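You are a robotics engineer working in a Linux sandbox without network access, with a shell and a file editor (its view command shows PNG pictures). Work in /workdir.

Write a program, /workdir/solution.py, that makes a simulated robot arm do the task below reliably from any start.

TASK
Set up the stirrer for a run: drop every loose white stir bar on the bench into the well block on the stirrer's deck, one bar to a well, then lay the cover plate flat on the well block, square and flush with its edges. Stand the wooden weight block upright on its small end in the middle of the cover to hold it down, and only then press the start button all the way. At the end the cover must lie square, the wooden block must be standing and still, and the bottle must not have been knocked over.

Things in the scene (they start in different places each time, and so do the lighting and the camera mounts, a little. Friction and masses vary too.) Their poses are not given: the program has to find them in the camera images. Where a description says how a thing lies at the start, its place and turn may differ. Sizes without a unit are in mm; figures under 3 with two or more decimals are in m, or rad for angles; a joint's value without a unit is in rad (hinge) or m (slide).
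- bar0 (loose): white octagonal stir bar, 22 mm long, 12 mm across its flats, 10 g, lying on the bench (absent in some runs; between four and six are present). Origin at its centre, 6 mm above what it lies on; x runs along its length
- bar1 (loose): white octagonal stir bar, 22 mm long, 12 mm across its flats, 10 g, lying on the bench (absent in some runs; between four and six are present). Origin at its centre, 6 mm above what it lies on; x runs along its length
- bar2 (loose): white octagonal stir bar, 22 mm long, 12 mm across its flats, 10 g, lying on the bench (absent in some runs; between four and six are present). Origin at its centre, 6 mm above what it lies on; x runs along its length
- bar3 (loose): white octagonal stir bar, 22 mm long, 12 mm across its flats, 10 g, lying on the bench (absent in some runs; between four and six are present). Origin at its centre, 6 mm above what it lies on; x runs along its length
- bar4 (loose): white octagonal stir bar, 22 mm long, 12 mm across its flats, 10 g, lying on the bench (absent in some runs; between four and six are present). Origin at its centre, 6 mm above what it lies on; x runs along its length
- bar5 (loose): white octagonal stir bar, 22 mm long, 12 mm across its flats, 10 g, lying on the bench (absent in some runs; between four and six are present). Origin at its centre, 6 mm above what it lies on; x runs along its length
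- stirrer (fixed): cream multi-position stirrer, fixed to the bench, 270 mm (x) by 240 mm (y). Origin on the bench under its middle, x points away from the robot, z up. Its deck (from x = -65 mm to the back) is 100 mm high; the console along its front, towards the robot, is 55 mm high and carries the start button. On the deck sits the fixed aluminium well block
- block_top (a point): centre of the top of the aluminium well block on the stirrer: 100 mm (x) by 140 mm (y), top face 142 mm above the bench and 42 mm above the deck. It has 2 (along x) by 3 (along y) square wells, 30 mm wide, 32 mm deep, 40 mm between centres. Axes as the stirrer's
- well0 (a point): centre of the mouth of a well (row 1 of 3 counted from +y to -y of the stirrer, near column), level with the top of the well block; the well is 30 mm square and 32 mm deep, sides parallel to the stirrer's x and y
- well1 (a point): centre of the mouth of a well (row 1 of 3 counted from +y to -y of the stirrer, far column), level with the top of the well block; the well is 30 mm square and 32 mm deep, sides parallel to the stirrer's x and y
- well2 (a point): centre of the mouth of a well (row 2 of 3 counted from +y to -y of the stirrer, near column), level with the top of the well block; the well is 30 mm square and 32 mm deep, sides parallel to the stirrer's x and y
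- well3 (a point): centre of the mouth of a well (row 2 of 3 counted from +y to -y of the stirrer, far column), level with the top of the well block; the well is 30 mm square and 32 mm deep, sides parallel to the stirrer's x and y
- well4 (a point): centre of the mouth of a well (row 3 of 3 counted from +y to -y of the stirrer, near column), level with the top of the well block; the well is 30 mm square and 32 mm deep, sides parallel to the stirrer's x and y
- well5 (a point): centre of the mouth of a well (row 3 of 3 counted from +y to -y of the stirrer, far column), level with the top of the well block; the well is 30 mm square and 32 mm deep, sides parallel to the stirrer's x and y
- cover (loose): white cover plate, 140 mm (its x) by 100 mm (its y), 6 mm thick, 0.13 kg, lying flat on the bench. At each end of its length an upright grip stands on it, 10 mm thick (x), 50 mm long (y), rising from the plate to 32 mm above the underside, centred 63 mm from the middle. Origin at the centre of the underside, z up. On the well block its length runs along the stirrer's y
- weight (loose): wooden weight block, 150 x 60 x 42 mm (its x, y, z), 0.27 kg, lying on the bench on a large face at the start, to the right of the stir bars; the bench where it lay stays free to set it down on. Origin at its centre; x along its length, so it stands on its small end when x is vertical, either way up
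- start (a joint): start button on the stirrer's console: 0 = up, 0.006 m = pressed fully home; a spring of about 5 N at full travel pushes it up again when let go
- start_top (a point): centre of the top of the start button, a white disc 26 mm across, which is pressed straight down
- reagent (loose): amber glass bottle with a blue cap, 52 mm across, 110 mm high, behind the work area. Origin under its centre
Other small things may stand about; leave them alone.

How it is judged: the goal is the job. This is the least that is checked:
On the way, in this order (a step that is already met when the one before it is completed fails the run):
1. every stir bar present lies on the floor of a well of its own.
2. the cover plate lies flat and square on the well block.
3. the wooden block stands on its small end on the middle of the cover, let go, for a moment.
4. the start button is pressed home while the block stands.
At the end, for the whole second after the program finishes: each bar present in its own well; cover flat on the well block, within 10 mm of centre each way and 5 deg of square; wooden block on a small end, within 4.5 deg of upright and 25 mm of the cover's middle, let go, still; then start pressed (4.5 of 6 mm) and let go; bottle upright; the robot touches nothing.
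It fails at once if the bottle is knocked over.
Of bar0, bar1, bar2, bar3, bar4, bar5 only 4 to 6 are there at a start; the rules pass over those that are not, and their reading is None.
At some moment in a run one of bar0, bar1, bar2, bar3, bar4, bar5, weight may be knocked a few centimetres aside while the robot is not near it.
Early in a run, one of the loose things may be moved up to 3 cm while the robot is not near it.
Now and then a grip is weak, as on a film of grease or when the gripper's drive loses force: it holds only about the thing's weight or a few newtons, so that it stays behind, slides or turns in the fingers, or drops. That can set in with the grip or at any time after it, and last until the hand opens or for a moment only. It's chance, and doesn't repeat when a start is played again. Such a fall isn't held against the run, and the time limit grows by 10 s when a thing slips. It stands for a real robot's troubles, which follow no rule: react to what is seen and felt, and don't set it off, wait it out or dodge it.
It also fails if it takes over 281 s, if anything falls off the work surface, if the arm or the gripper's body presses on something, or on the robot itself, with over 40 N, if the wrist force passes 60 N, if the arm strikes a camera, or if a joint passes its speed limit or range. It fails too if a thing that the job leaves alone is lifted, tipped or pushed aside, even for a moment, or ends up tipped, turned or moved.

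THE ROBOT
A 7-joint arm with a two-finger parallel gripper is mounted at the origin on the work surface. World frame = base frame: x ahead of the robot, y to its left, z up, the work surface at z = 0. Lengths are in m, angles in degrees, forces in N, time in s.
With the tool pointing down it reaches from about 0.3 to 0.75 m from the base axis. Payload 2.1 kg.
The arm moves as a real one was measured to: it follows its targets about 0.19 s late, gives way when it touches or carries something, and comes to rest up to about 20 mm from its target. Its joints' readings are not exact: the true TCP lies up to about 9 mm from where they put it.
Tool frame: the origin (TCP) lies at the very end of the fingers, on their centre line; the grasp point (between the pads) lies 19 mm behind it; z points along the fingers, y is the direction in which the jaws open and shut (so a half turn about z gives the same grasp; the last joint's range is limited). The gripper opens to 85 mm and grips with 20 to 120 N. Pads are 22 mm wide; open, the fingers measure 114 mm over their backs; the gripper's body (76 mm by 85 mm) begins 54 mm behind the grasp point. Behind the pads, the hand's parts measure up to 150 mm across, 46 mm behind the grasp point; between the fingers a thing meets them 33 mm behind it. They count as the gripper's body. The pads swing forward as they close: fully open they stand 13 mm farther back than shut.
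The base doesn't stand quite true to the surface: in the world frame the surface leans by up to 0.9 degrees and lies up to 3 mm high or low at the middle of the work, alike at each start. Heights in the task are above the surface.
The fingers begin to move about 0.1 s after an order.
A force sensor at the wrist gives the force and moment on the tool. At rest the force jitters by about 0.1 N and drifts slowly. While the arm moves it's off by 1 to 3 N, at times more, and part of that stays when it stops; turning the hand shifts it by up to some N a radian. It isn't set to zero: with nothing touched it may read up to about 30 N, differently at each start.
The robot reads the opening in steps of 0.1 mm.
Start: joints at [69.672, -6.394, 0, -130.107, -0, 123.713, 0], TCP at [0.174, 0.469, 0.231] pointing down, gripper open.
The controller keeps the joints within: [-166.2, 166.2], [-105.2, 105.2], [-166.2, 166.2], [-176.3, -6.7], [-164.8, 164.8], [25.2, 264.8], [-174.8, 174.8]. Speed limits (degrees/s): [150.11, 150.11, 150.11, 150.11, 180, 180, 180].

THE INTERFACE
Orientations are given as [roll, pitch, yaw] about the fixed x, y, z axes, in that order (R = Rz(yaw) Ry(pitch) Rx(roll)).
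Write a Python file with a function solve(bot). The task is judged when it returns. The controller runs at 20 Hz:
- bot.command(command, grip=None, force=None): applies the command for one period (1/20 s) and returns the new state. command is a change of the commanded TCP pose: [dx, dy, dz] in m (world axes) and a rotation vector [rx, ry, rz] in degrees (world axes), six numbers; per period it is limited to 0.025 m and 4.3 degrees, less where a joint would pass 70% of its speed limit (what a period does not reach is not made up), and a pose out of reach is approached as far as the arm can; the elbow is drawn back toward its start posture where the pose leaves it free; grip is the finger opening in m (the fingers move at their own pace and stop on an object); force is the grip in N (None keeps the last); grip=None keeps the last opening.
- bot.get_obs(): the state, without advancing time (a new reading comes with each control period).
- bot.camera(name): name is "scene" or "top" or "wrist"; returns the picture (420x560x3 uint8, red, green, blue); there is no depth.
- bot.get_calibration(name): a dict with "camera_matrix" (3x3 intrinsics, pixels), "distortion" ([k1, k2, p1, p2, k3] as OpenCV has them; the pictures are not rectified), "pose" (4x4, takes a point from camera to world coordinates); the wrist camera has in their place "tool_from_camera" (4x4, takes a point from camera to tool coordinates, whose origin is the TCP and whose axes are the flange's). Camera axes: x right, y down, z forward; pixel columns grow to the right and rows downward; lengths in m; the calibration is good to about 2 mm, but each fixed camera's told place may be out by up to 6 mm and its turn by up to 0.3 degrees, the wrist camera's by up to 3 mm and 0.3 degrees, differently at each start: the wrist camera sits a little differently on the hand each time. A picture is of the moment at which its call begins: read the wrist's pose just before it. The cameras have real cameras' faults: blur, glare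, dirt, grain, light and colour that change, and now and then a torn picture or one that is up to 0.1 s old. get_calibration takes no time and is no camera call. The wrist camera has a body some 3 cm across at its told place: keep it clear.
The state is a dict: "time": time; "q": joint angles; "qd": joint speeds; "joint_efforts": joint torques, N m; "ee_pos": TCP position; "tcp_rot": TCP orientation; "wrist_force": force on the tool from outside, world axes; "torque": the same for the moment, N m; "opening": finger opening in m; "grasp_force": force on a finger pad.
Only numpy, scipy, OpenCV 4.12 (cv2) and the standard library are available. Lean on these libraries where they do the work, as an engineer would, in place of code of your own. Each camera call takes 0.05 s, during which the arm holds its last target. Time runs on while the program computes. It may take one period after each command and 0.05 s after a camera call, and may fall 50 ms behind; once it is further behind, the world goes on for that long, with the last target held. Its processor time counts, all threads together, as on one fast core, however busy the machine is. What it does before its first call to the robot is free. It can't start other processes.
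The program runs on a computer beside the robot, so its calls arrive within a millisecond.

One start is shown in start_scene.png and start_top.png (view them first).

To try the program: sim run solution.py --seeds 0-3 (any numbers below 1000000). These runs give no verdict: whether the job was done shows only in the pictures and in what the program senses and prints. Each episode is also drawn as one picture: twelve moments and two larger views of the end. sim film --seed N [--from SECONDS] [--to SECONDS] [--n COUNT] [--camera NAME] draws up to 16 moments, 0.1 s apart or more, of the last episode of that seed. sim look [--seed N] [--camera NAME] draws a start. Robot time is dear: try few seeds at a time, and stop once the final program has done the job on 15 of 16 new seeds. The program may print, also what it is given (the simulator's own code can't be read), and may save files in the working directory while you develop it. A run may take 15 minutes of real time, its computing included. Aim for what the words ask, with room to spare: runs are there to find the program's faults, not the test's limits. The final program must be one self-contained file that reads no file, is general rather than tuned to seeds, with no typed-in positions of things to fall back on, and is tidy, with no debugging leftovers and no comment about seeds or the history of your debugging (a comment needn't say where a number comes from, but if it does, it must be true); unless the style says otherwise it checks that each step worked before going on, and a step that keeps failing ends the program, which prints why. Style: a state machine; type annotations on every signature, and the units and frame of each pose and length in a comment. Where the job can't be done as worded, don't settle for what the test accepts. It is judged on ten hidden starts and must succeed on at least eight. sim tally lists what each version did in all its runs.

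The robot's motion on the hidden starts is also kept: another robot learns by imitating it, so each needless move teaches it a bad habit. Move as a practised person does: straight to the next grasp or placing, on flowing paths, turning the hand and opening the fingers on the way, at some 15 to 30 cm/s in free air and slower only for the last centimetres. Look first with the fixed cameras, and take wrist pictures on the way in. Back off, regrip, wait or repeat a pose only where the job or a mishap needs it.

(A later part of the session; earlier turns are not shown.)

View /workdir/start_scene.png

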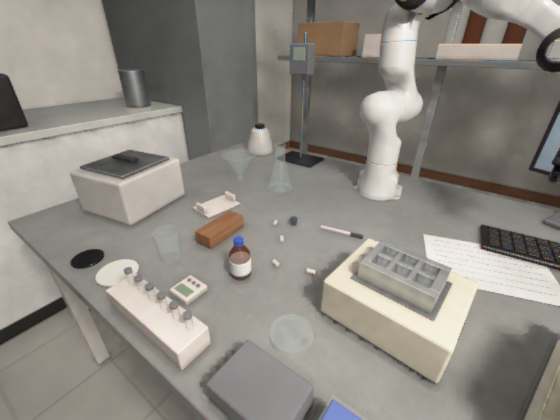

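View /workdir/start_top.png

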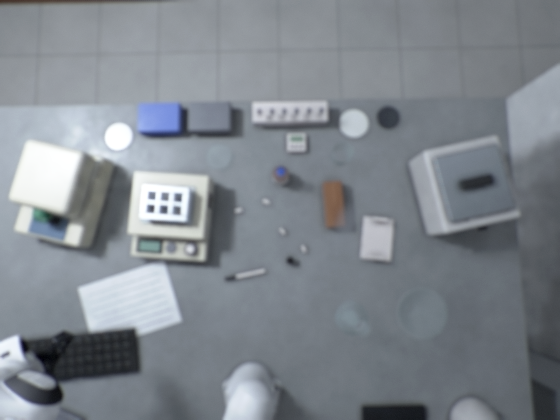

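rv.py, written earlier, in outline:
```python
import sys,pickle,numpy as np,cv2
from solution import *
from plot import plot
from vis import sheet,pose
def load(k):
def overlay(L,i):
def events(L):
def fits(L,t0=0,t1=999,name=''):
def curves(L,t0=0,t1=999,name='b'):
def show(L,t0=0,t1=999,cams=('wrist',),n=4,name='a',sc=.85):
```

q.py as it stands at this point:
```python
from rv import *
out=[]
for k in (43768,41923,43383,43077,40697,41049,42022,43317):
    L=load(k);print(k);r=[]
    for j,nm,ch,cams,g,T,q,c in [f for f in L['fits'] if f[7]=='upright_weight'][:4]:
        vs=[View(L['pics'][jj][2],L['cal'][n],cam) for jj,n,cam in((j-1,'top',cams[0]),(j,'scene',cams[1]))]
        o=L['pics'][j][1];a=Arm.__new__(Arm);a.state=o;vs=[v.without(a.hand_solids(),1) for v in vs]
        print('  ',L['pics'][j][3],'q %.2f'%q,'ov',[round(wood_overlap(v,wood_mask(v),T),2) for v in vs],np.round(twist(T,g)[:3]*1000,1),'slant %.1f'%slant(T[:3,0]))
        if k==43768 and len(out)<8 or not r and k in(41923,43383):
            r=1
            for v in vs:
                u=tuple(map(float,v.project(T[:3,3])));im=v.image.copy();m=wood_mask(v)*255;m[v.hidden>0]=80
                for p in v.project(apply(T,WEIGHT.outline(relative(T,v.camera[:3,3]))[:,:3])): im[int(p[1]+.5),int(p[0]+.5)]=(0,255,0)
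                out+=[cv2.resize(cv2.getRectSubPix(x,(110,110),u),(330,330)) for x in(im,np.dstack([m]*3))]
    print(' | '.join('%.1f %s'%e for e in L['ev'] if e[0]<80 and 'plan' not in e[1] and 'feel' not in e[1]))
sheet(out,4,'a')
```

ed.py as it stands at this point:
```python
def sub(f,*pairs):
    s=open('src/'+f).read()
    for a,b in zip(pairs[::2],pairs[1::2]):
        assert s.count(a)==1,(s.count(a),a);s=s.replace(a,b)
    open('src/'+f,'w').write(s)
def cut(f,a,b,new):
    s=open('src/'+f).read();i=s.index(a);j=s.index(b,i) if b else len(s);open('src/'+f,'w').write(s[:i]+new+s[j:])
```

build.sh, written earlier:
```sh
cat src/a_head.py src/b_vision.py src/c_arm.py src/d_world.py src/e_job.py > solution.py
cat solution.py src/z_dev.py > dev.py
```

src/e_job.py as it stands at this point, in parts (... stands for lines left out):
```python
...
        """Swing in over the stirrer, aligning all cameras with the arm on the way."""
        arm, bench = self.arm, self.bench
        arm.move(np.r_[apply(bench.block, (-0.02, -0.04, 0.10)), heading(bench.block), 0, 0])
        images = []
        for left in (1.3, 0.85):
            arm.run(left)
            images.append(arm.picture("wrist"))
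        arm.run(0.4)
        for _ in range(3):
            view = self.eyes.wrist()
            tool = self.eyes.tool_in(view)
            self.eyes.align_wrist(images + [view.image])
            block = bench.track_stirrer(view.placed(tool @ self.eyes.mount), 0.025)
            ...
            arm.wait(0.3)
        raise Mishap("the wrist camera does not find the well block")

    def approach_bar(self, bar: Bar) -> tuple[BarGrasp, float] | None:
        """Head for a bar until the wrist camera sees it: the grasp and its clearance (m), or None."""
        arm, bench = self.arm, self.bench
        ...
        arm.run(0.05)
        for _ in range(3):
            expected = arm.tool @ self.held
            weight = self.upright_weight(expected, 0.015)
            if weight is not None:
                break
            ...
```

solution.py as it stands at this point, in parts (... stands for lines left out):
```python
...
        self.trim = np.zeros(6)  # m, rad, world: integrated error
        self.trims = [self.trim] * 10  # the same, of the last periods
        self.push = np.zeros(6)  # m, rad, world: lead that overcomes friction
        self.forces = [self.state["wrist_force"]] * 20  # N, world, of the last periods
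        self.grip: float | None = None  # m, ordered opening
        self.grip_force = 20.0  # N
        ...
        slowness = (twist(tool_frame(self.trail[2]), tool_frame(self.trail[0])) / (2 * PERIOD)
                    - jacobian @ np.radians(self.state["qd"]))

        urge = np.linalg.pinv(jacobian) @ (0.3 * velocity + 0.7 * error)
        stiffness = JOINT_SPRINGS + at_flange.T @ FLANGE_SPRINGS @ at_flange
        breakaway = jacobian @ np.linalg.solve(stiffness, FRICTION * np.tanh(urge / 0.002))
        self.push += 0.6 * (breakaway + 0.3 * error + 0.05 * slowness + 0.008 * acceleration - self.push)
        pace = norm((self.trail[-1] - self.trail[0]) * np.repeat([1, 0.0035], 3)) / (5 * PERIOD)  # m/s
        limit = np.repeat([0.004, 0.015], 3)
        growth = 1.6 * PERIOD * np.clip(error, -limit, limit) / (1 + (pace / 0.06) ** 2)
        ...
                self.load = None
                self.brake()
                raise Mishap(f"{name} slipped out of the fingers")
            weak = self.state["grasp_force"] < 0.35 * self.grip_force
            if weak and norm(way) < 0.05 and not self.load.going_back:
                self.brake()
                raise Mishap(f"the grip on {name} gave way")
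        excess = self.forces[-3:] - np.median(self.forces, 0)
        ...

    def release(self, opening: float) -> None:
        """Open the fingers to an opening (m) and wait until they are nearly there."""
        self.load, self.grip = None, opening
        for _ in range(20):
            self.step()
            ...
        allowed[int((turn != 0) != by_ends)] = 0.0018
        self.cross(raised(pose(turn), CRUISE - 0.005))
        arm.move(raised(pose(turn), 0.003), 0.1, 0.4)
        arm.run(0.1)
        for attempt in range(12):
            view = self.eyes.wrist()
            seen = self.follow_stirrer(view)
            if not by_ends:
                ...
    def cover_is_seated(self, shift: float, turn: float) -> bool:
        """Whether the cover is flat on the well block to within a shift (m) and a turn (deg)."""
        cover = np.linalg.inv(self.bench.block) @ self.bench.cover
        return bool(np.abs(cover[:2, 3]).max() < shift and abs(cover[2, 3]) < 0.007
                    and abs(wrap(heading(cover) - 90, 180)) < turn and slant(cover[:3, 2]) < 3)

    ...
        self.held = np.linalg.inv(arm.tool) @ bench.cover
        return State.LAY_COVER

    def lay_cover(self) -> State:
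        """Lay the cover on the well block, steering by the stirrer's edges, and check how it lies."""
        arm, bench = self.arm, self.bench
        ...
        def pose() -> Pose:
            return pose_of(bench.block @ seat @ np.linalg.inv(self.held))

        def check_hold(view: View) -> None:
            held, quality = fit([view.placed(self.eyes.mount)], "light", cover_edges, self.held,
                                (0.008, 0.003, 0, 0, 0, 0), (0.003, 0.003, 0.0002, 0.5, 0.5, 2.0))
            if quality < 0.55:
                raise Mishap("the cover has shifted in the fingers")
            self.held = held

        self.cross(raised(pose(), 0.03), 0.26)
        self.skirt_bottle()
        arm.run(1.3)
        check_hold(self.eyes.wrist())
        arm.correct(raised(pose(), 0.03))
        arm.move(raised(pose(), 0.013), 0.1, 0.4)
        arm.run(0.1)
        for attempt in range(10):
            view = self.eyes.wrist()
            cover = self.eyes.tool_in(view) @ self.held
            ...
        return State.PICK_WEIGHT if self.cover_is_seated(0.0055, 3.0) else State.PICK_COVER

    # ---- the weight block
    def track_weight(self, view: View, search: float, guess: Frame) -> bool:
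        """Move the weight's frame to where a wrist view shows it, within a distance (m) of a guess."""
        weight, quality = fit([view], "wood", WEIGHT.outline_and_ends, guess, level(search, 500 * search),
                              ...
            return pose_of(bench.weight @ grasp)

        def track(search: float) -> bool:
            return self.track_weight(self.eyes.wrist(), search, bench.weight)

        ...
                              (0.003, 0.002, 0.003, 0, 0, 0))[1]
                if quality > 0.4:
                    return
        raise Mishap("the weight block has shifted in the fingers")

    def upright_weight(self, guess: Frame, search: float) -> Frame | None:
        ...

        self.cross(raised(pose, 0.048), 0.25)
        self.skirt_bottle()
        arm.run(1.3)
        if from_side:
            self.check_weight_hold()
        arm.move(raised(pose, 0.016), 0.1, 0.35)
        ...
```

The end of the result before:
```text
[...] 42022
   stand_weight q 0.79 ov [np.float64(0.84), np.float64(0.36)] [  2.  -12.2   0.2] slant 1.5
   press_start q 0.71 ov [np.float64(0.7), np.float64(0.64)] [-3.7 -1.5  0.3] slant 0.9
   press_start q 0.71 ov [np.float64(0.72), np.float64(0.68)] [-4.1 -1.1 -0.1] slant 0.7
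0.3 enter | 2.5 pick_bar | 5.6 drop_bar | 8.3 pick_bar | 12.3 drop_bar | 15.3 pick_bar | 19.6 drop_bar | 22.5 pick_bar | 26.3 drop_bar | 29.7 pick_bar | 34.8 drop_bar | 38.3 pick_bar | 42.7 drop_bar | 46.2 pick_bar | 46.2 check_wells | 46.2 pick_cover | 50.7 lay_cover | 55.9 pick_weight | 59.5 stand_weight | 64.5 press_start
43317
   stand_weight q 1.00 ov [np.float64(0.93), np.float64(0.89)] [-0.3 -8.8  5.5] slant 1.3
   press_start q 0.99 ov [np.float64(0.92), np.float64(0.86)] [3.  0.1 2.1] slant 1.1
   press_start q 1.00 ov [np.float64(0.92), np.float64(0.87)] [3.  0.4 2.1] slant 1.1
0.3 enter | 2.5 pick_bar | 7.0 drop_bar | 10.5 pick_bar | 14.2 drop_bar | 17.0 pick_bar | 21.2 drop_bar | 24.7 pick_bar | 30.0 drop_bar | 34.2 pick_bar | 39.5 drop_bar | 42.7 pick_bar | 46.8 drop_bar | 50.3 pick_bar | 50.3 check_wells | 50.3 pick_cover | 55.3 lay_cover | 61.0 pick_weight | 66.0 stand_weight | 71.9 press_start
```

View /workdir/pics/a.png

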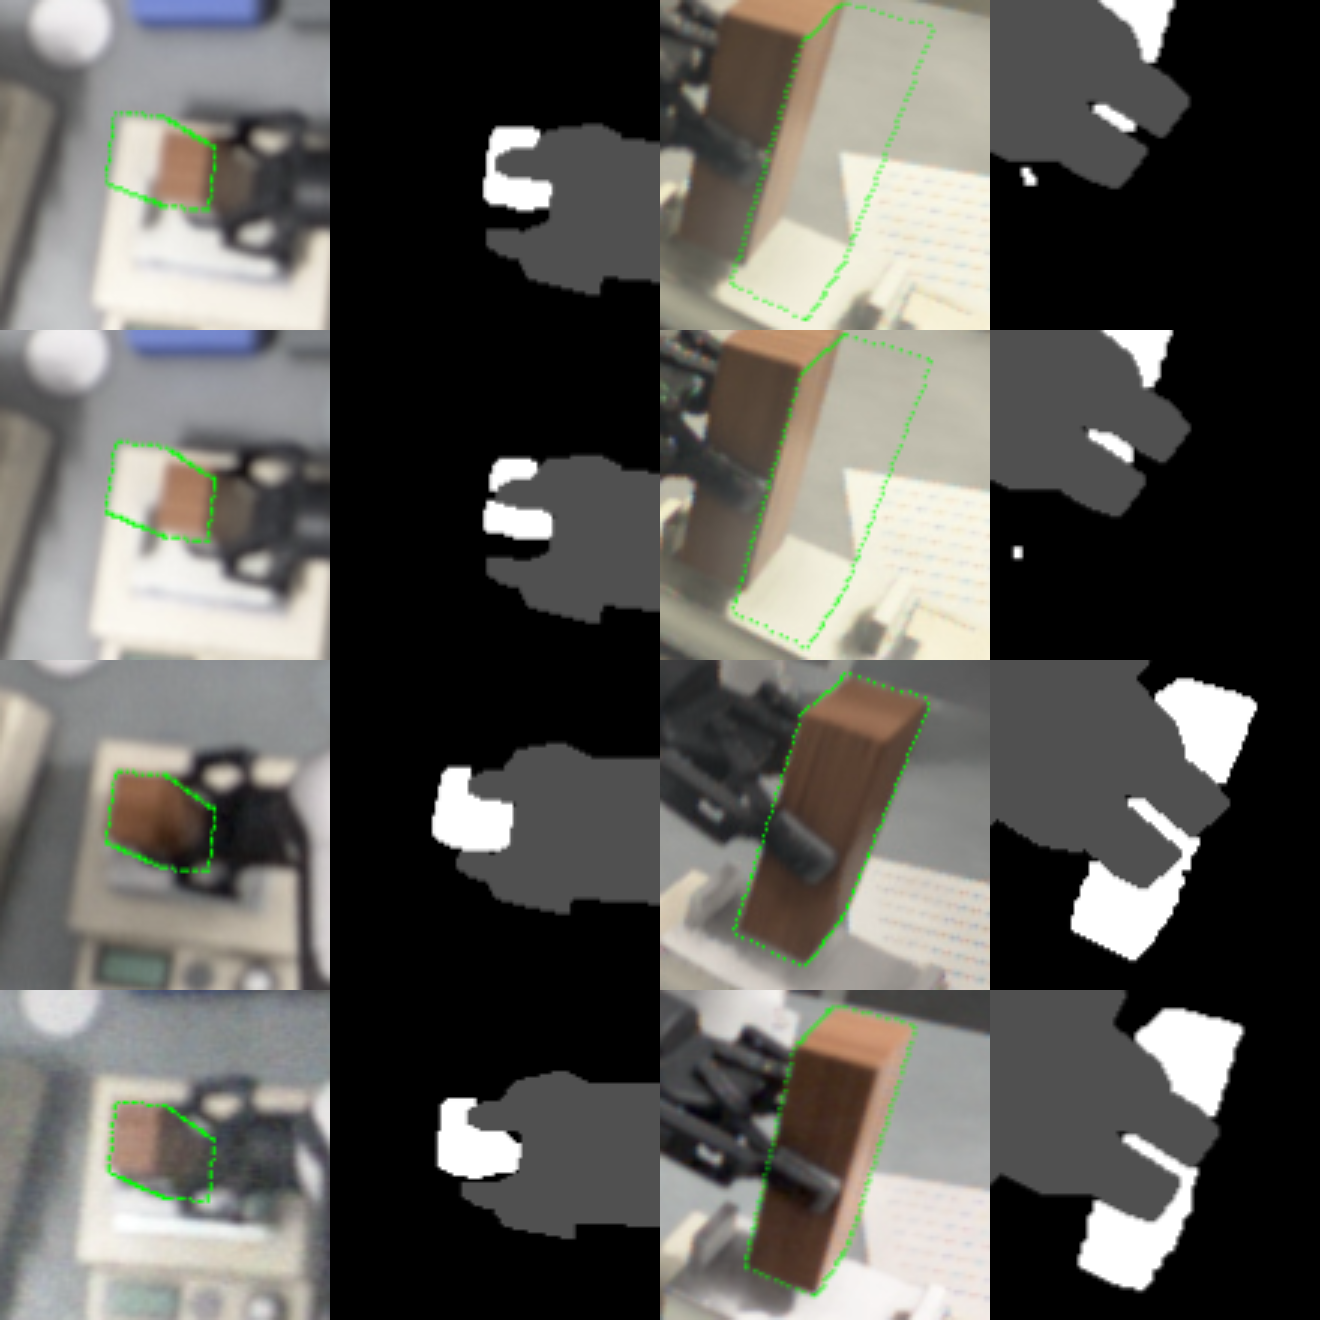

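```bash
cd /workdir && cat > q.py <<'E'
from rv import *
out=[]
for k in (43768,41923,43383,43077,40697,41049,42022,43317,41726,39959,41098,42401,40062,40961,43676,39651,43158,40992,43632,40648):
    L=load(k);s=[p[4] for p in L['pics'] if p[3]=='pick_bar'][0]
    F=[f for f in L['fits'] if f[1]=='stirrer_edges'][:4]
    print(k,[(np.round(1000*(s['places'][n]-L['cal'][n]['pose'])[:3,3]).tolist()) for n in('top','scene')],[(np.round(twist(f[5],f[4])[:3]*1000).tolist(),round(f[6],2)) for f in F])
    if k in(43768,41923):
        for j,n in((0,'top'),(3,'scene')):
            v=View(L['pics'][j][2],L['cal'][n],s['places'][n]);im=cv2.resize(v.image,None,fx=4,fy=4,interpolation=cv2.INTER_CUBIC);T=s['block']
            for p in v.project(apply(T,stirrer_edges(relative(T,v.camera[:3,3]))[:,:3])): cv2.circle(im,np.int32(p*4+2),1,(255,0,0),-1)
            out.append(cv2.getRectSubPix(im,(640,560),tuple(map(float,4*v.project(T[:3,3])))))
sheet(out,2,'a')
L=load(43768);j,nm,ch,cams,g,T,q,c=[f for f in L['fits'] if f[7]=='upright_weight'][0]
vs=[View(L['pics'][jj][2],L['cal'][n],cam) for jj,n,cam in((j-1,'top',cams[0]),(j,'scene',cams[1]))];a=Arm.__new__(Arm);a.state=L['pics'][j][1]
for V in(vs,vs[:1],vs[1:]):
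  for sr in(.015,.03):
    T,q=fit([v.without(a.hand_solids(),1) for v in V],'wood',WEIGHT.outline,g,level(sr,0),(.005,.005,.004,1,1,2));print(len(V),sr,twist(T,g)[:3]*1000,q)
E
python3 q.py
```

View /workdir/pics/a.png

```text
43768 [[26.0, -26.0, -2.0], [12.0, -23.0, -2.0]] [([14.0, -3.0, 0.0], 0.81), ([-11.0, 2.0, 0.0], 0.94), ([2.0, -0.0, 0.0], 0.99), ([14.0, -23.0, -2.0], 0.95)]
41923 [[4.0, -8.0, -3.0], [-4.0, -9.0, -3.0]] [([5.0, 4.0, 0.0], 0.93), ([-4.0, -1.0, 0.0], 0.92), ([4.0, -0.0, 0.0], 0.99), ([0.0, -9.0, -3.0], 0.97)]
43383 [[-1.0, -8.0, -2.0], [3.0, -8.0, -2.0]] [([-1.0, -3.0, 0.0], 0.84), ([3.0, 1.0, 0.0], 0.77), ([-1.0, -0.0, 0.0], 0.98), ([2.0, -8.0, -2.0], 0.91)]
43077 [[9.0, -12.0, -2.0], [1.0, -10.0, -2.0]] [([3.0, -2.0, 0.0], 0.95), ([-3.0, 2.0, 0.0], 0.94), ([4.0, -0.0, 0.0], 0.99), ([6.0, -10.0, -2.0], 0.96)]
40697 [[7.0, -9.0, -3.0], [-0.0, -7.0, -3.0]] [([3.0, 0.0, 0.0], 0.95), ([-4.0, 2.0, 0.0], 0.94), ([3.0, -1.0, 0.0], 0.99), ([3.0, -7.0, -3.0], 0.97)]
41049 [[7.0, -1.0, -2.0], [-7.0, -11.0, -2.0]] [([4.0, 12.0, 0.0], 0.78), ([-3.0, -10.0, 0.0], 0.96), ([12.0, 0.0, 0.0], 0.94), ([4.0, -11.0, -2.0], 0.99)]
42022 [[3.0, -7.0, -2.0], [-7.0, -10.0, -2.0]] [([5.0, 8.0, 0.0], 0.81), ([-3.0, -4.0, 0.0], 0.86), ([6.0, -0.0, 0.0], 0.97), ([-0.0, -10.0, -2.0], 0.91)]
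43317 [[2.0, -9.0, -2.0], [3.0, -9.0, -2.0]] [([0.0, 2.0, 0.0], 0.97), ([1.0, 0.0, 0.0], 0.97), ([-0.0, -0.0, 0.0], 0.99), ([3.0, -9.0, -2.0], 0.98)]
41726 [[0.0, -7.0, -2.0], [9.0, -6.0, -2.0]] [([-4.0, 1.0, 0.0], 0.83), ([6.0, 1.0, 0.0], 0.89), ([-3.0, -0.0, 0.0], 0.98), ([6.0, -6.0, -2.0], 0.84)]
39959 [[12.0, -13.0, -2.0], [-5.0, -7.0, -2.0]] [([16.0, -6.0, 0.0], 0.79), ([-13.0, 6.0, 0.0], 0.91), ([3.0, -0.0, 0.0], 0.97), ([-1.0, -7.0, -2.0], 1.0)]
41098 [[-2.0, -7.0, -2.0], [-2.0, -9.0, -2.0]] [([0.0, 1.0, 0.0], 0.9), ([0.0, -2.0, 0.0], 0.87), ([-0.0, 1.0, 0.0], 0.94), ([-2.0, -8.0, -2.0], 0.94)]
42401 [[5.0, -2.0, -2.0], [-1.0, -7.0, -2.0]] [([1.0, 4.0, 0.0], 0.94), ([-3.0, -4.0, 0.0], 0.92), ([3.0, 1.0, 0.0], 0.97), ([2.0, -6.0, -2.0], 0.92)]
40062 [[9.0, -3.0, -1.0], [7.0, -7.0, -1.0]] [([1.0, 5.0, 0.0], 0.89), ([-1.0, -3.0, 0.0], 0.89), ([1.0, 1.0, 0.0], 0.96), ([8.0, -6.0, -1.0], 0.81)]
40961 [[5.0, -5.0, -3.0], [1.0, -6.0, -3.0]] [([3.0, 1.0, 0.0], 0.87), ([-3.0, -1.0, 0.0], 0.81), ([1.0, 0.0, 0.0], 0.98), ([2.0, -6.0, -3.0], 0.95)]
43676 [[9.0, -3.0, -2.0], [-0.0, -8.0, -2.0]] [([5.0, 8.0, 0.0], 0.81), ([-4.0, -4.0, 0.0], 0.86), ([5.0, 1.0, 0.0], 0.91), ([4.0, -7.0, -2.0], 0.96)]
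39651 [[9.0, -3.0, -2.0], [3.0, -7.0, -2.0]] [([3.0, 4.0, 0.0], 0.92), ([-3.0, -4.0, 0.0], 0.9), ([3.0, 0.0, 0.0], 0.96), ([6.0, -7.0, -2.0], 0.91)]
43158 [[4.0, -3.0, -3.0], [-7.0, -7.0, -3.0]] [([5.0, 4.0, 0.0], 0.88), ([-4.0, -2.0, 0.0], 0.92), ([7.0, 1.0, 0.0], 0.93), ([0.0, -5.0, -3.0], 0.95)]
40992 [[-4.0, -7.0, -2.0], [3.0, -9.0, -2.0]] [([-4.0, 3.0, 0.0], 0.73), ([6.0, -2.0, 0.0], 0.66), ([-1.0, 0.0, 0.0], 0.94), ([2.0, -9.0, -2.0], 0.96)]
43632 [[5.0, -6.0, -3.0], [1.0, -12.0, -3.0]] [([4.0, 8.0, 0.0], 0.9), ([-3.0, -5.0, 0.0], 0.9), ([1.0, 1.0, 0.0], 0.97), ([2.0, -11.0, -3.0], 0.99)]
40648 [[13.0, -5.0, -4.0], [3.0, -4.0, -4.0]] [([9.0, 2.0, 0.0], 0.73), ([-7.0, 2.0, 0.0], 0.78), ([3.0, 0.0, 0.0], 0.94), ([6.0, -4.0, -4.0], 0.87)]
2 0.015 [35.2395 15.5562  2.1547] 0.41013824884792627
2 0.03 [ 21.6664 -26.1787   3.6348] 0.7647058823529411
1 0.015 [31.8939 14.9672  1.7784] 0.5648148148148148
1 0.03 [ 28.4747 -28.1312  -0.191 ] 0.8405797101449275
1 0.015 [ 9.8539 11.87    0.8192] 0.21904761904761905
1 0.03 [  9.7623 -26.8502  -1.1856] 0.971830985915493
```

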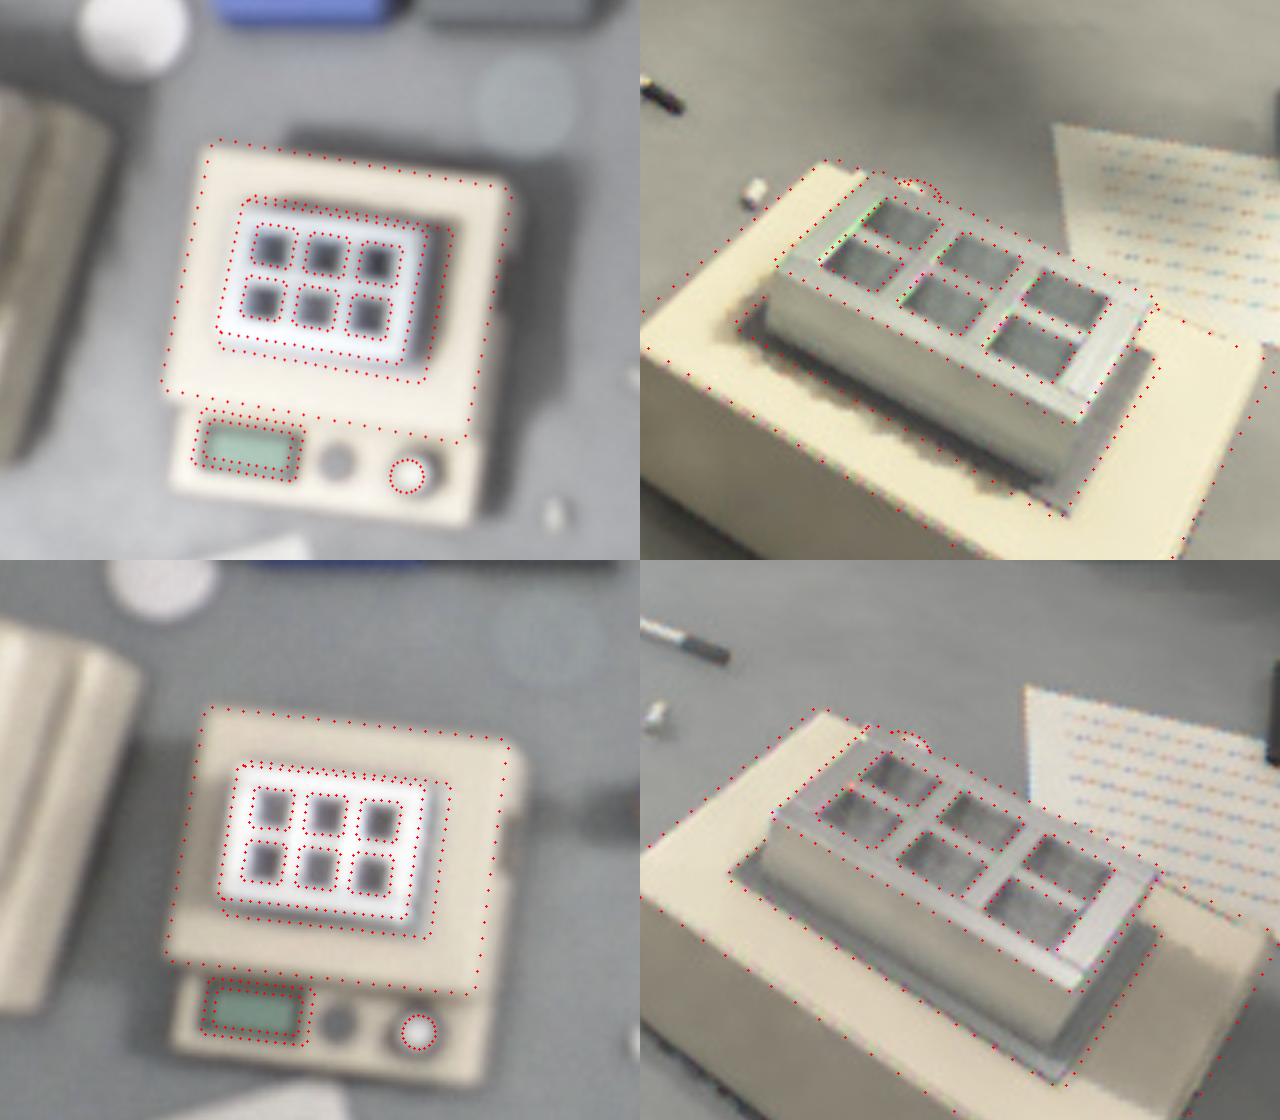

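```bash
cd /workdir && cat > e15.py <<'E'
from ed import *
cut('e_job.py','''        arm.run(0.4)
        for _ in range(3):
            view = self.eyes.wrist()
            tool''','    def approach_bar','''        arm.run(0.5)
        sightings = []
        for _ in range(6):
            view = self.eyes.wrist()
            tool = self.eyes.tool_in(view)
            if not sightings:
                self.eyes.align_wrist(images + [view.image])
            block = bench.track_stirrer(view.placed(tool @ self.eyes.mount), 0.03)
            sightings += [] if block is None else [block]
            if len(sightings) == 2:
                break
            arm.wait(0.15)
        else:
            raise Mishap("the wrist camera does not find the well block")
        # An old picture puts the block too far along the hand's way, so the less advanced one counts.
        block = min(sightings, key=lambda block: block[:3, 3] @ way)
        change = block[:3, 3] - bench.block[:3, 3]
        bench.shift(change)
        bench.block = frame(block[:3, 3], heading(block))
        for place in self.eyes.places.values():
            place[:3, 3] += change
        return State.PICK_BAR

''')
sub('e_job.py',"        images = []\n","        way, images = arm.goal[:3] - arm.state[\"ee_pos\"], []\n",
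"self.upright_weight(expected, 0.015)","self.upright_weight(expected, 0.03)")
E
python3 e15.py; sh build.sh; cat > q.py <<'E'
from rv import *
for k in (41923,43383,40697,41049,42022,43317):
    L=load(k);O=L['obs'];t=np.array([o[0]['time'] for o in O]);a=Arm.__new__(Arm);v=[]
    for o in O: a.state=o[0];v.append(a.speed)
    slow=np.array(v)<.03;e=np.flatnonzero(np.diff(np.r_[0,slow,0])).reshape(-1,2)
    print(k,[(O[i][4][:7],round(t[j-1]-t[i],1)) for i,j in e if t[j-1]-t[i]>.3])
L=load(43383);curves(L,49,54.5,'b');fits(L,49,54);L=load(43317);curves(L,2,11,'c');print([e for e in L['ev'] if e[0]<11])
cv2.imwrite('pics/b.png',np.hstack([cv2.imread('pics/b.png'),cv2.imread('pics/c.png')]))
E
python3 q.py | sed 's/np.float64//g'
```

View /workdir/pics/b.png

```text
41923 [('pick_ba', (0.3)), ('pick_ba', (0.3)), ('drop_ba', (0.7)), ('pick_ba', (1.0)), ('drop_ba', (0.7)), ('pick_ba', (0.8)), ('drop_ba', (0.6)), ('pick_ba', (0.6)), ('pick_ba', (0.3)), ('drop_ba', (0.9)), ('pick_co', (0.3)), ('lay_cov', (1.9)), ('stand_w', (0.9)), ('press_s', (0.8))]
43383 [('pick_ba', (0.7)), ('pick_ba', (1.2)), ('drop_ba', (0.7)), ('pick_ba', (0.5)), ('pick_ba', (0.3)), ('drop_ba', (1.0)), ('pick_ba', (1.1)), ('drop_ba', (0.7)), ('pick_ba', (0.8)), ('drop_ba', (0.7)), ('pick_ba', (1.1)), ('drop_ba', (0.7)), ('pick_co', (0.4)), ('lay_cov', (0.5)), ('stand_w', (0.9)), ('press_s', (0.5)), ('press_s', (0.8))]
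40697 [('drop_ba', (0.7)), ('pick_ba', (0.7)), ('drop_ba', (0.7)), ('pick_ba', (0.7)), ('drop_ba', (0.6)), ('pick_ba', (1.0)), ('drop_ba', (0.7)), ('pick_co', (0.4)), ('lay_cov', (0.6)), ('pick_we', (0.3)), ('stand_w', (0.8)), ('press_s', (1.2))]
41049 [('pick_ba', (0.4)), ('drop_ba', (0.7)), ('pick_ba', (0.8)), ('drop_ba', (1.2)), ('pick_ba', (0.6)), ('drop_ba', (0.6)), ('pick_ba', (0.7)), ('drop_ba', (1.1)), ('pick_ba', (1.2)), ('drop_ba', (0.7)), ('lay_cov', (0.5)), ('lay_cov', (0.5)), ('stand_w', (0.9)), ('press_s', (0.3)), ('press_s', (0.8))]
42022 [('pick_ba', (0.7)), ('drop_ba', (0.7)), ('pick_ba', (0.8)), ('drop_ba', (0.7)), ('pick_ba', (0.8)), ('drop_ba', (0.7)), ('pick_ba', (1.1)), ('drop_ba', (0.8)), ('pick_ba', (1.3)), ('drop_ba', (0.9)), ('pick_ba', (1.2)), ('drop_ba', (0.8)), ('lay_cov', (0.9)), ('lay_cov', (0.7)), ('stand_w', (0.5)), ('press_s', (0.8))]
43317 [('pick_ba', (0.6)), ('drop_ba', (0.6)), ('pick_ba', (0.5)), ('pick_ba', (0.3)), ('drop_ba', (0.7)), ('pick_ba', (0.7)), ('drop_ba', (0.9)), ('pick_ba', (1.0)), ('drop_ba', (1.7)), ('pick_ba', (0.6)), ('drop_ba', (0.6)), ('pick_ba', (0.8)), ('drop_ba', (0.8)), ('stand_w', (0.9)), ('press_s', (0.8))]
71 50.00 check_hold cover_edges [  1.9  62.8  15.  -90.1  -0.3 180. ] d [ 1.7 -2.6 -0.   0.1  0.   0.2] 0.91
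72 51.25 track_stirrer stirrer_edges [612.7 253.5 135.8  -4.8   0.6   0.3] d [ 2.3  0.2 -2.8  0.3  0.5 -0.2] 0.93
73 51.55 track_stirrer stirrer_edges [612.9 253.6 137.3  -4.6   0.5   0.1] d [ 1.7  0.2 -0.4  0.1  0.5 -0. ] 0.92
74 51.85 track_stirrer stirrer_edges [612.8 253.5 137.3  -4.7   0.6   0.1] d [ 0.2  0.  -0.1  0.2  0.5 -0. ] 0.91
75 53.25 track_stirrer stirrer_edges [612.6 253.5 137.   -4.6   0.6   0.2] d [-0.1  0.  -0.2  0.2  0.6  0. ] 0.91
75 53.25 track_cover cover_edges [613.2 252.5 135.9  84.5  -0.1   0. ] d [ 0.1 -1.8  1.   0.   0.  -0.9] 0.91
[(0.3, 'enter'), (2.4583, 'pick_bar'), (2.4583, 'plan (90, 12, -8, 0.0) clr 7 at [0.614 0.066 0.004]'), (4.1, 'plan (90, 12, -8, 0.0) clr 8 at [0.615 0.058 0.004]'), (6.7, 'feel True at [0.6117 0.0634 0.0029] dz 0.7'), (7.05, 'drop_bar'), (10.5, 'pick_bar'), (10.5, 'plan (0, 0, 0, 0.0) clr 54 at [0.504 0.018 0.005]')]
```

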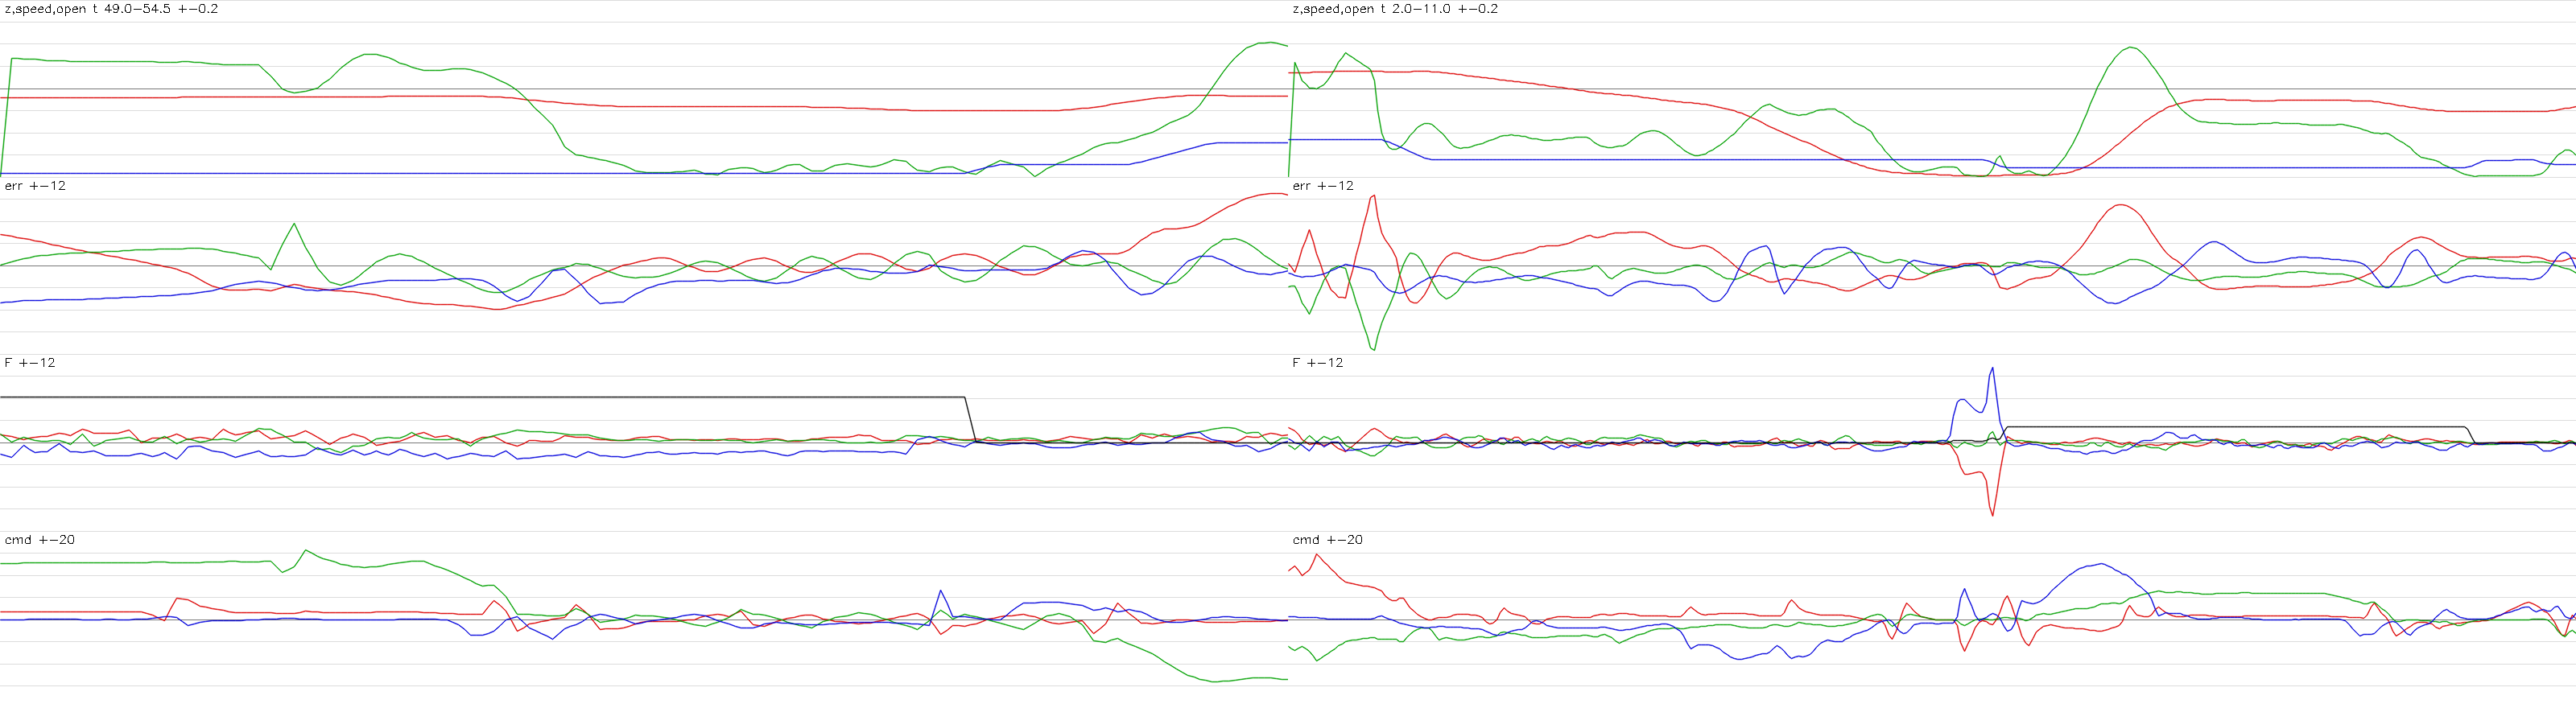

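```bash
cd /workdir && cat > q.py <<'E'
from rv import *
rows=[]
for k in (41923,43383,40697,41049,42022,43317,43077,43768):
    L=load(k);O=L['obs'];t=np.array([o[0]['time'] for o in O]);P=np.array([o[0]['ee_pos'] for o in O]);S=[o[4] for o in O];r=[]
    for st in('lay_cover','stand_weight'):
        te=[e[0] for e in L['ev'] if 'feel' in e[1] and S[min(np.searchsorted(t,e[0]-.1),len(S)-1)]==st]
        if te: m=(t>te[0]-1.6)&(t<te[0]+.3);g=np.arange(te[0]-1.6,te[0]+.3,.025);r.append(cv2.resize(plot(np.stack([np.interp(g,t[m],(P[m,i]-P[m,i][-1])*1000*(1,1,.3)[i]) for i in range(3)],1),6,title=f'{k} {st}'),(500,200)))
    rows+=r
    f=[f for f in L['fits'] if f[7]=='track_cover' and L['pics'][f[0]][3]=='lay_cover'][-1];b=[g for g in L['fits'] if g[0]==f[0] and g[1]=='stirrer_edges'][0];print(k,pose(np.linalg.inv(b[5])@f[5]),round(f[6],2))
sheet([r[...,::-1].copy() for r in rows],4,'a')
E
python3 q.py
```

View /workdir/pics/a.png

```text
41923 [-0.2  0.3 -1.4 89.9  0.1 -0.4] 0.85
43383 [ 0.6 -1.  -1.2 89.1  0.  -0.6] 0.91
40697 [ 0.8  0.5 -0.2 89.6  0.3 -0.6] 0.79
41049 [-0.9 -0.2  4.7 89.6  0.3 -0.7] 0.86
42022 [ 1.8  0.9  3.  90.   0.4 -0.4] 0.94
43317 [ 0.1 -1.1 -2.4 89.   0.1 -0.5] 0.95
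43077 [-2.6 -0.   4.  89.7  0.7 -0.2] 0.8
43768 [ 1.1 -0.4 -2.4 89.3 -0.  -0.4] 0.9
```

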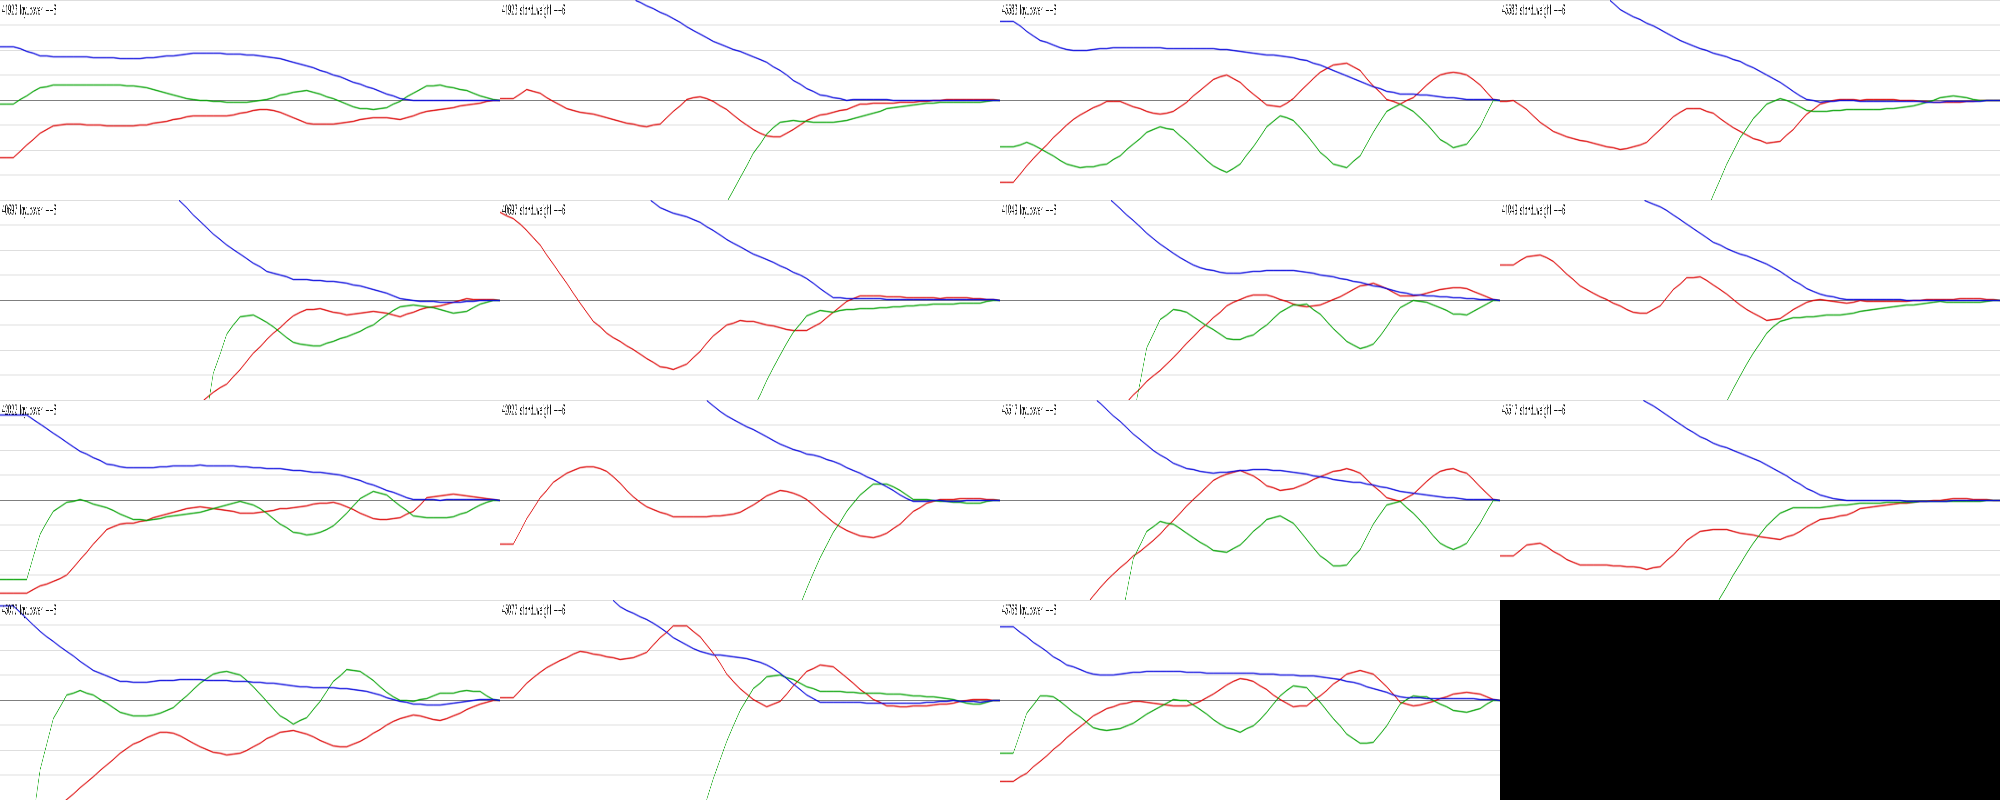

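```bash
cd /workdir && cat > e16.py <<'E'
from ed import *
sub('c_arm.py',
"""        urge = np.linalg.pinv(jacobian) @ (0.3 * velocity + 0.7 * error)
""","""        urge = np.linalg.pinv(jacobian) @ (0.3 * velocity + 0.7 * self.gain * error)
""",
"""        self.push += 0.6 * (breakaway + 0.3 * error + 0.05 * slowness + 0.008 * acceleration - self.push)
""","""        feedback = self.gain * (0.3 * error + 0.05 * slowness)
        self.push += 0.6 * (breakaway + feedback + 0.008 * acceleration - self.push)
""",
"""        self.forces = [self.state""","""        self.gain = 1.0  # of the feedback; lowered where the hand would otherwise quiver
        self.forces = [self.state""",
"self.load, self.grip = None, opening","self.load, self.grip, self.gain = None, opening, 1.0",
"""            weak = self.state["grasp_force"] < 0.35 * self.grip_force
            if weak and norm(way) < 0.05 and not self.load.going_back:
""","""            weak = self.state["grasp_force"] < 0.35 * self.grip_force and norm(way) < 0.05
            prised = self.opening > self.load.width + 0.005
            if (weak or prised) and not self.load.going_back:
""")
sub('e_job.py',
"""        arm.run(0.1)
        for attempt in range(10):""","""        arm.run(0.1)
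        arm.gain = 0.5
        for attempt in range(10):""",
"abs(cover[2, 3]) < 0.007","abs(cover[2, 3]) < 0.009",
"""        def check_hold(view: View) -> None:
            held, quality = fit([view.placed(self.eyes.mount)], "light", cover_edges, self.held,
                                (0.008, 0.003, 0, 0, 0, 0), (0.003, 0.003, 0.0002, 0.5, 0.5, 2.0))
            if quality < 0.55:
                raise Mishap("the cover has shifted in the fingers")
            self.held = held

""","",
"""        arm.run(1.3)
        check_hold(self.eyes.wrist())
""","""        arm.run(longest=0.75)
        self.cover_in_hand()
        arm.run(1.3)
        self.held = self.cover_in_hand()
""",
"""    def lay_cover(self)""","""    def cover_in_hand(self) -> Frame:
        \"\"\"Cover to tool as the wrist camera sees it, which must be about as it was gripped.\"\"\"
        for _ in range(2):
            held, quality = fit([self.eyes.wrist().placed(self.eyes.mount)], "light", cover_edges, self.held,
                                (0.008, 0.003, 0, 0, 0, 0), (0.003, 0.003, 0.0002, 0.5, 0.5, 2.0))
            if quality > 0.55:
                return held
        self.arm.brake()
        raise Mishap("the cover has shifted in the fingers")

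    def lay_cover(self)""",
"""        raise Mishap("the weight block has shifted in the fingers")""","""        self.arm.brake()
        raise Mishap("the weight block has shifted in the fingers")""")
E
python3 e16.py; sh build.sh; cat > q.py <<'E'
from rv import *
for k in (43768,41923,43383,43077,40697,41049,42022,43317,40062,40961,43676,39651,43632,40648):
    L=load(k);print(k,'cov',[round(f[6],2) for f in L['fits'] if f[7]=='check_hold'],'w',[round(f[6],2) for f in L['fits'] if f[1]=='near_end'][:3],'tw',[round(f[6],2) for f in L['fits'] if f[7]=='track_weight'][:5],'tc',[round(f[6],2) for f in L['fits'] if f[7]=='track_cover'])
E
python3 q.py; awk 'length>110{print FILENAME": "FNR": "length}' src/[a-e]*.py; python3 -m pyflakes solution.py; sed -n '/def pick_bar/,/def drop_bar/p' src/e_job.py
```

```text
43768 cov [0.97] w [0.77, 0.7, 0.75] tw [0.92, 0.97, 0.95, 0.87, 0.96] tc [0.98, 0.99, 0.98, 0.9]
41923 cov [0.73] w [0.75] tw [0.96, 0.95, 0.95, 0.91] tc [0.74, 0.99, 0.99, 0.85]
43383 cov [0.91] w [0.8] tw [0.91, 0.94, 0.95, 0.92] tc [0.99, 0.99, 0.97, 0.91]
43077 cov [0.84] w [0.88] tw [0.91, 0.99, 0.96, 0.92] tc [0.98, 0.99, 0.99, 0.96, 0.8]
40697 cov [0.92] w [0.77] tw [1.0, 0.95, 0.95, 0.86] tc [1.0, 0.99, 0.98, 0.79]
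41049 cov [0.95] w [0.77] tw [0.96, 0.96, 0.94, 0.92] tc [0.96, 1.0, 0.97, 0.86]
42022 cov [0.85] w [0.87] tw [0.88, 0.94, 0.93, 0.91] tc [0.98, 0.96, 0.98, 0.94]
43317 cov [0.97] w [0.73] tw [0.99, 0.94, 0.94, 0.91] tc [1.0, 0.96, 0.97, 1.0, 0.95]
40062 cov [0.92] w [1.0] tw [0.99, 1.0, 1.0, 1.0, 1.0] tc [0.98, 0.99, 0.9, 0.77]
40961 cov [0.97] w [0.92] tw [1.0, 0.99, 1.0, 1.0] tc [0.98, 0.99, 1.0, 1.0, 0.98, 0.99, 0.98, 0.81]
43676 cov [0.93] w [0.03, 0.23, 0.05] tw [0.96, 0.99, 0.97, 0.97, 0.94] tc [0.99, 0.98, 0.98, 0.87]
39651 cov [0.89, 0.93] w [0.7] tw [0.9, 0.96, 0.71, 0.86, 0.92] tc [0.97, 0.99, 0.99, 0.0, 0.99, 0.99, 0.98, 0.99]
43632 cov [0.95] w [0.77] tw [0.94, 0.97, 0.97, 0.93, 1.0] tc [0.99, 0.99, 0.95, 0.99]
40648 cov [0.98] w [0.78, 0.78] tw [0.92, 0.96, 0.97, 0.95, 0.95] tc [0.99, 0.99, 0.96, 0.84]
src/d_world.py: 76: 111
src/d_world.py: 114: 112
src/d_world.py: 164: 113
src/d_world.py: 186: 111
src/d_world.py: 193: 111
src/d_world.py: 194: 113
src/d_world.py: 328: 124
src/e_job.py: 32: 111
src/e_job.py: 272: 112
src/e_job.py: 469: 112
    def pick_bar(self) -> State:
        """Take the nearest bar, with the fingertips just clear of what it lies on."""
        arm, bench = self.arm, self.bench
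        if len(bench.filled) == BARS_MOST:
            return State.CHECK_WELLS
        if not bench.bars:
            return State.FIND_BAR if self.missing or len(bench.filled) < BARS_LEAST else State.CHECK_WELLS
        bar = min(bench.bars, key=lambda bar: 0.2 * bar.misses + norm(bar.place[:2, 3] - arm.goal[:2]))
        plan = self.approach_bar(bar)
        if plan is None:
            return State.PICK_BAR
        grasp, clearance = plan
        if clearance < -0.002:
            bar.misses = 1
            raise Mishap("there is no room for the hand beside a stir bar")

        def look() -> bool:
            view = self.eyes.wrist()
            place, quality = bench.fit_bar(view, bar.place, 0.009 + view.doubt / 2)
            if quality > 0.7:
                bar.place = eased(bar.place, place, view.doubt / 0.015)
            elif (wider := bench.fit_bar(view, bar.place, 0.028))[1] > 0.85:
                bar.place, quality = wider
            return quality > 0.45 or not view.shows(bar.place[:3, 3])[0]

        arm.grip = grasp.opening
        if norm((self.aloft(grasp.pose(bar.place)) - arm.goal)[:2]) > 0.01:
            self.cross(self.aloft(grasp.pose(bar.place)))
        self.descend("the stir bar", lambda: grasp.pose(bar.place), look, 0.035, 0.005, tight=clearance < 0.011)
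        ease = 0.0015  # m
        if not arm.feel(grasp.pose(bar.place), 2.0, ease):
            raise Mishap("the fingers found no surface under the stir bar")
        rise = arm.goal[2] - ease - grasp.pose(bar.place)[2]  # m: how much higher the surface is
        if rise > 0.007:
            raise Mishap("a finger came down on something")
        bar.place[2, 3] += rise
        if bench.on_bench(bar):
            bench.level_to(bar.place[2, 3] - BAR_WIDTH / 2)

        view = self.eyes.wrist()
        place, quality = bench.fit_bar(view, bar.place, 0.009)
        centre = relative(self.eyes.tool_in(view), (place if quality > 0.6 else bar.place)[:3, 3])
        width = self.grip("a stir bar", (BAR_WIDTH, BAR_LENGTH), 20.0)
        self.held = frame((centre[0], 0, centre[2] + 0.001), 90 * (width == BAR_LENGTH), 0, 180)
        if not self.missing:
            self.untouched = list(bench.bars)
        self.missing += bar in self.untouched
        bench.bars.remove(bar)
        return State.DROP_BAR

    def drop_bar(self) -> State:
```

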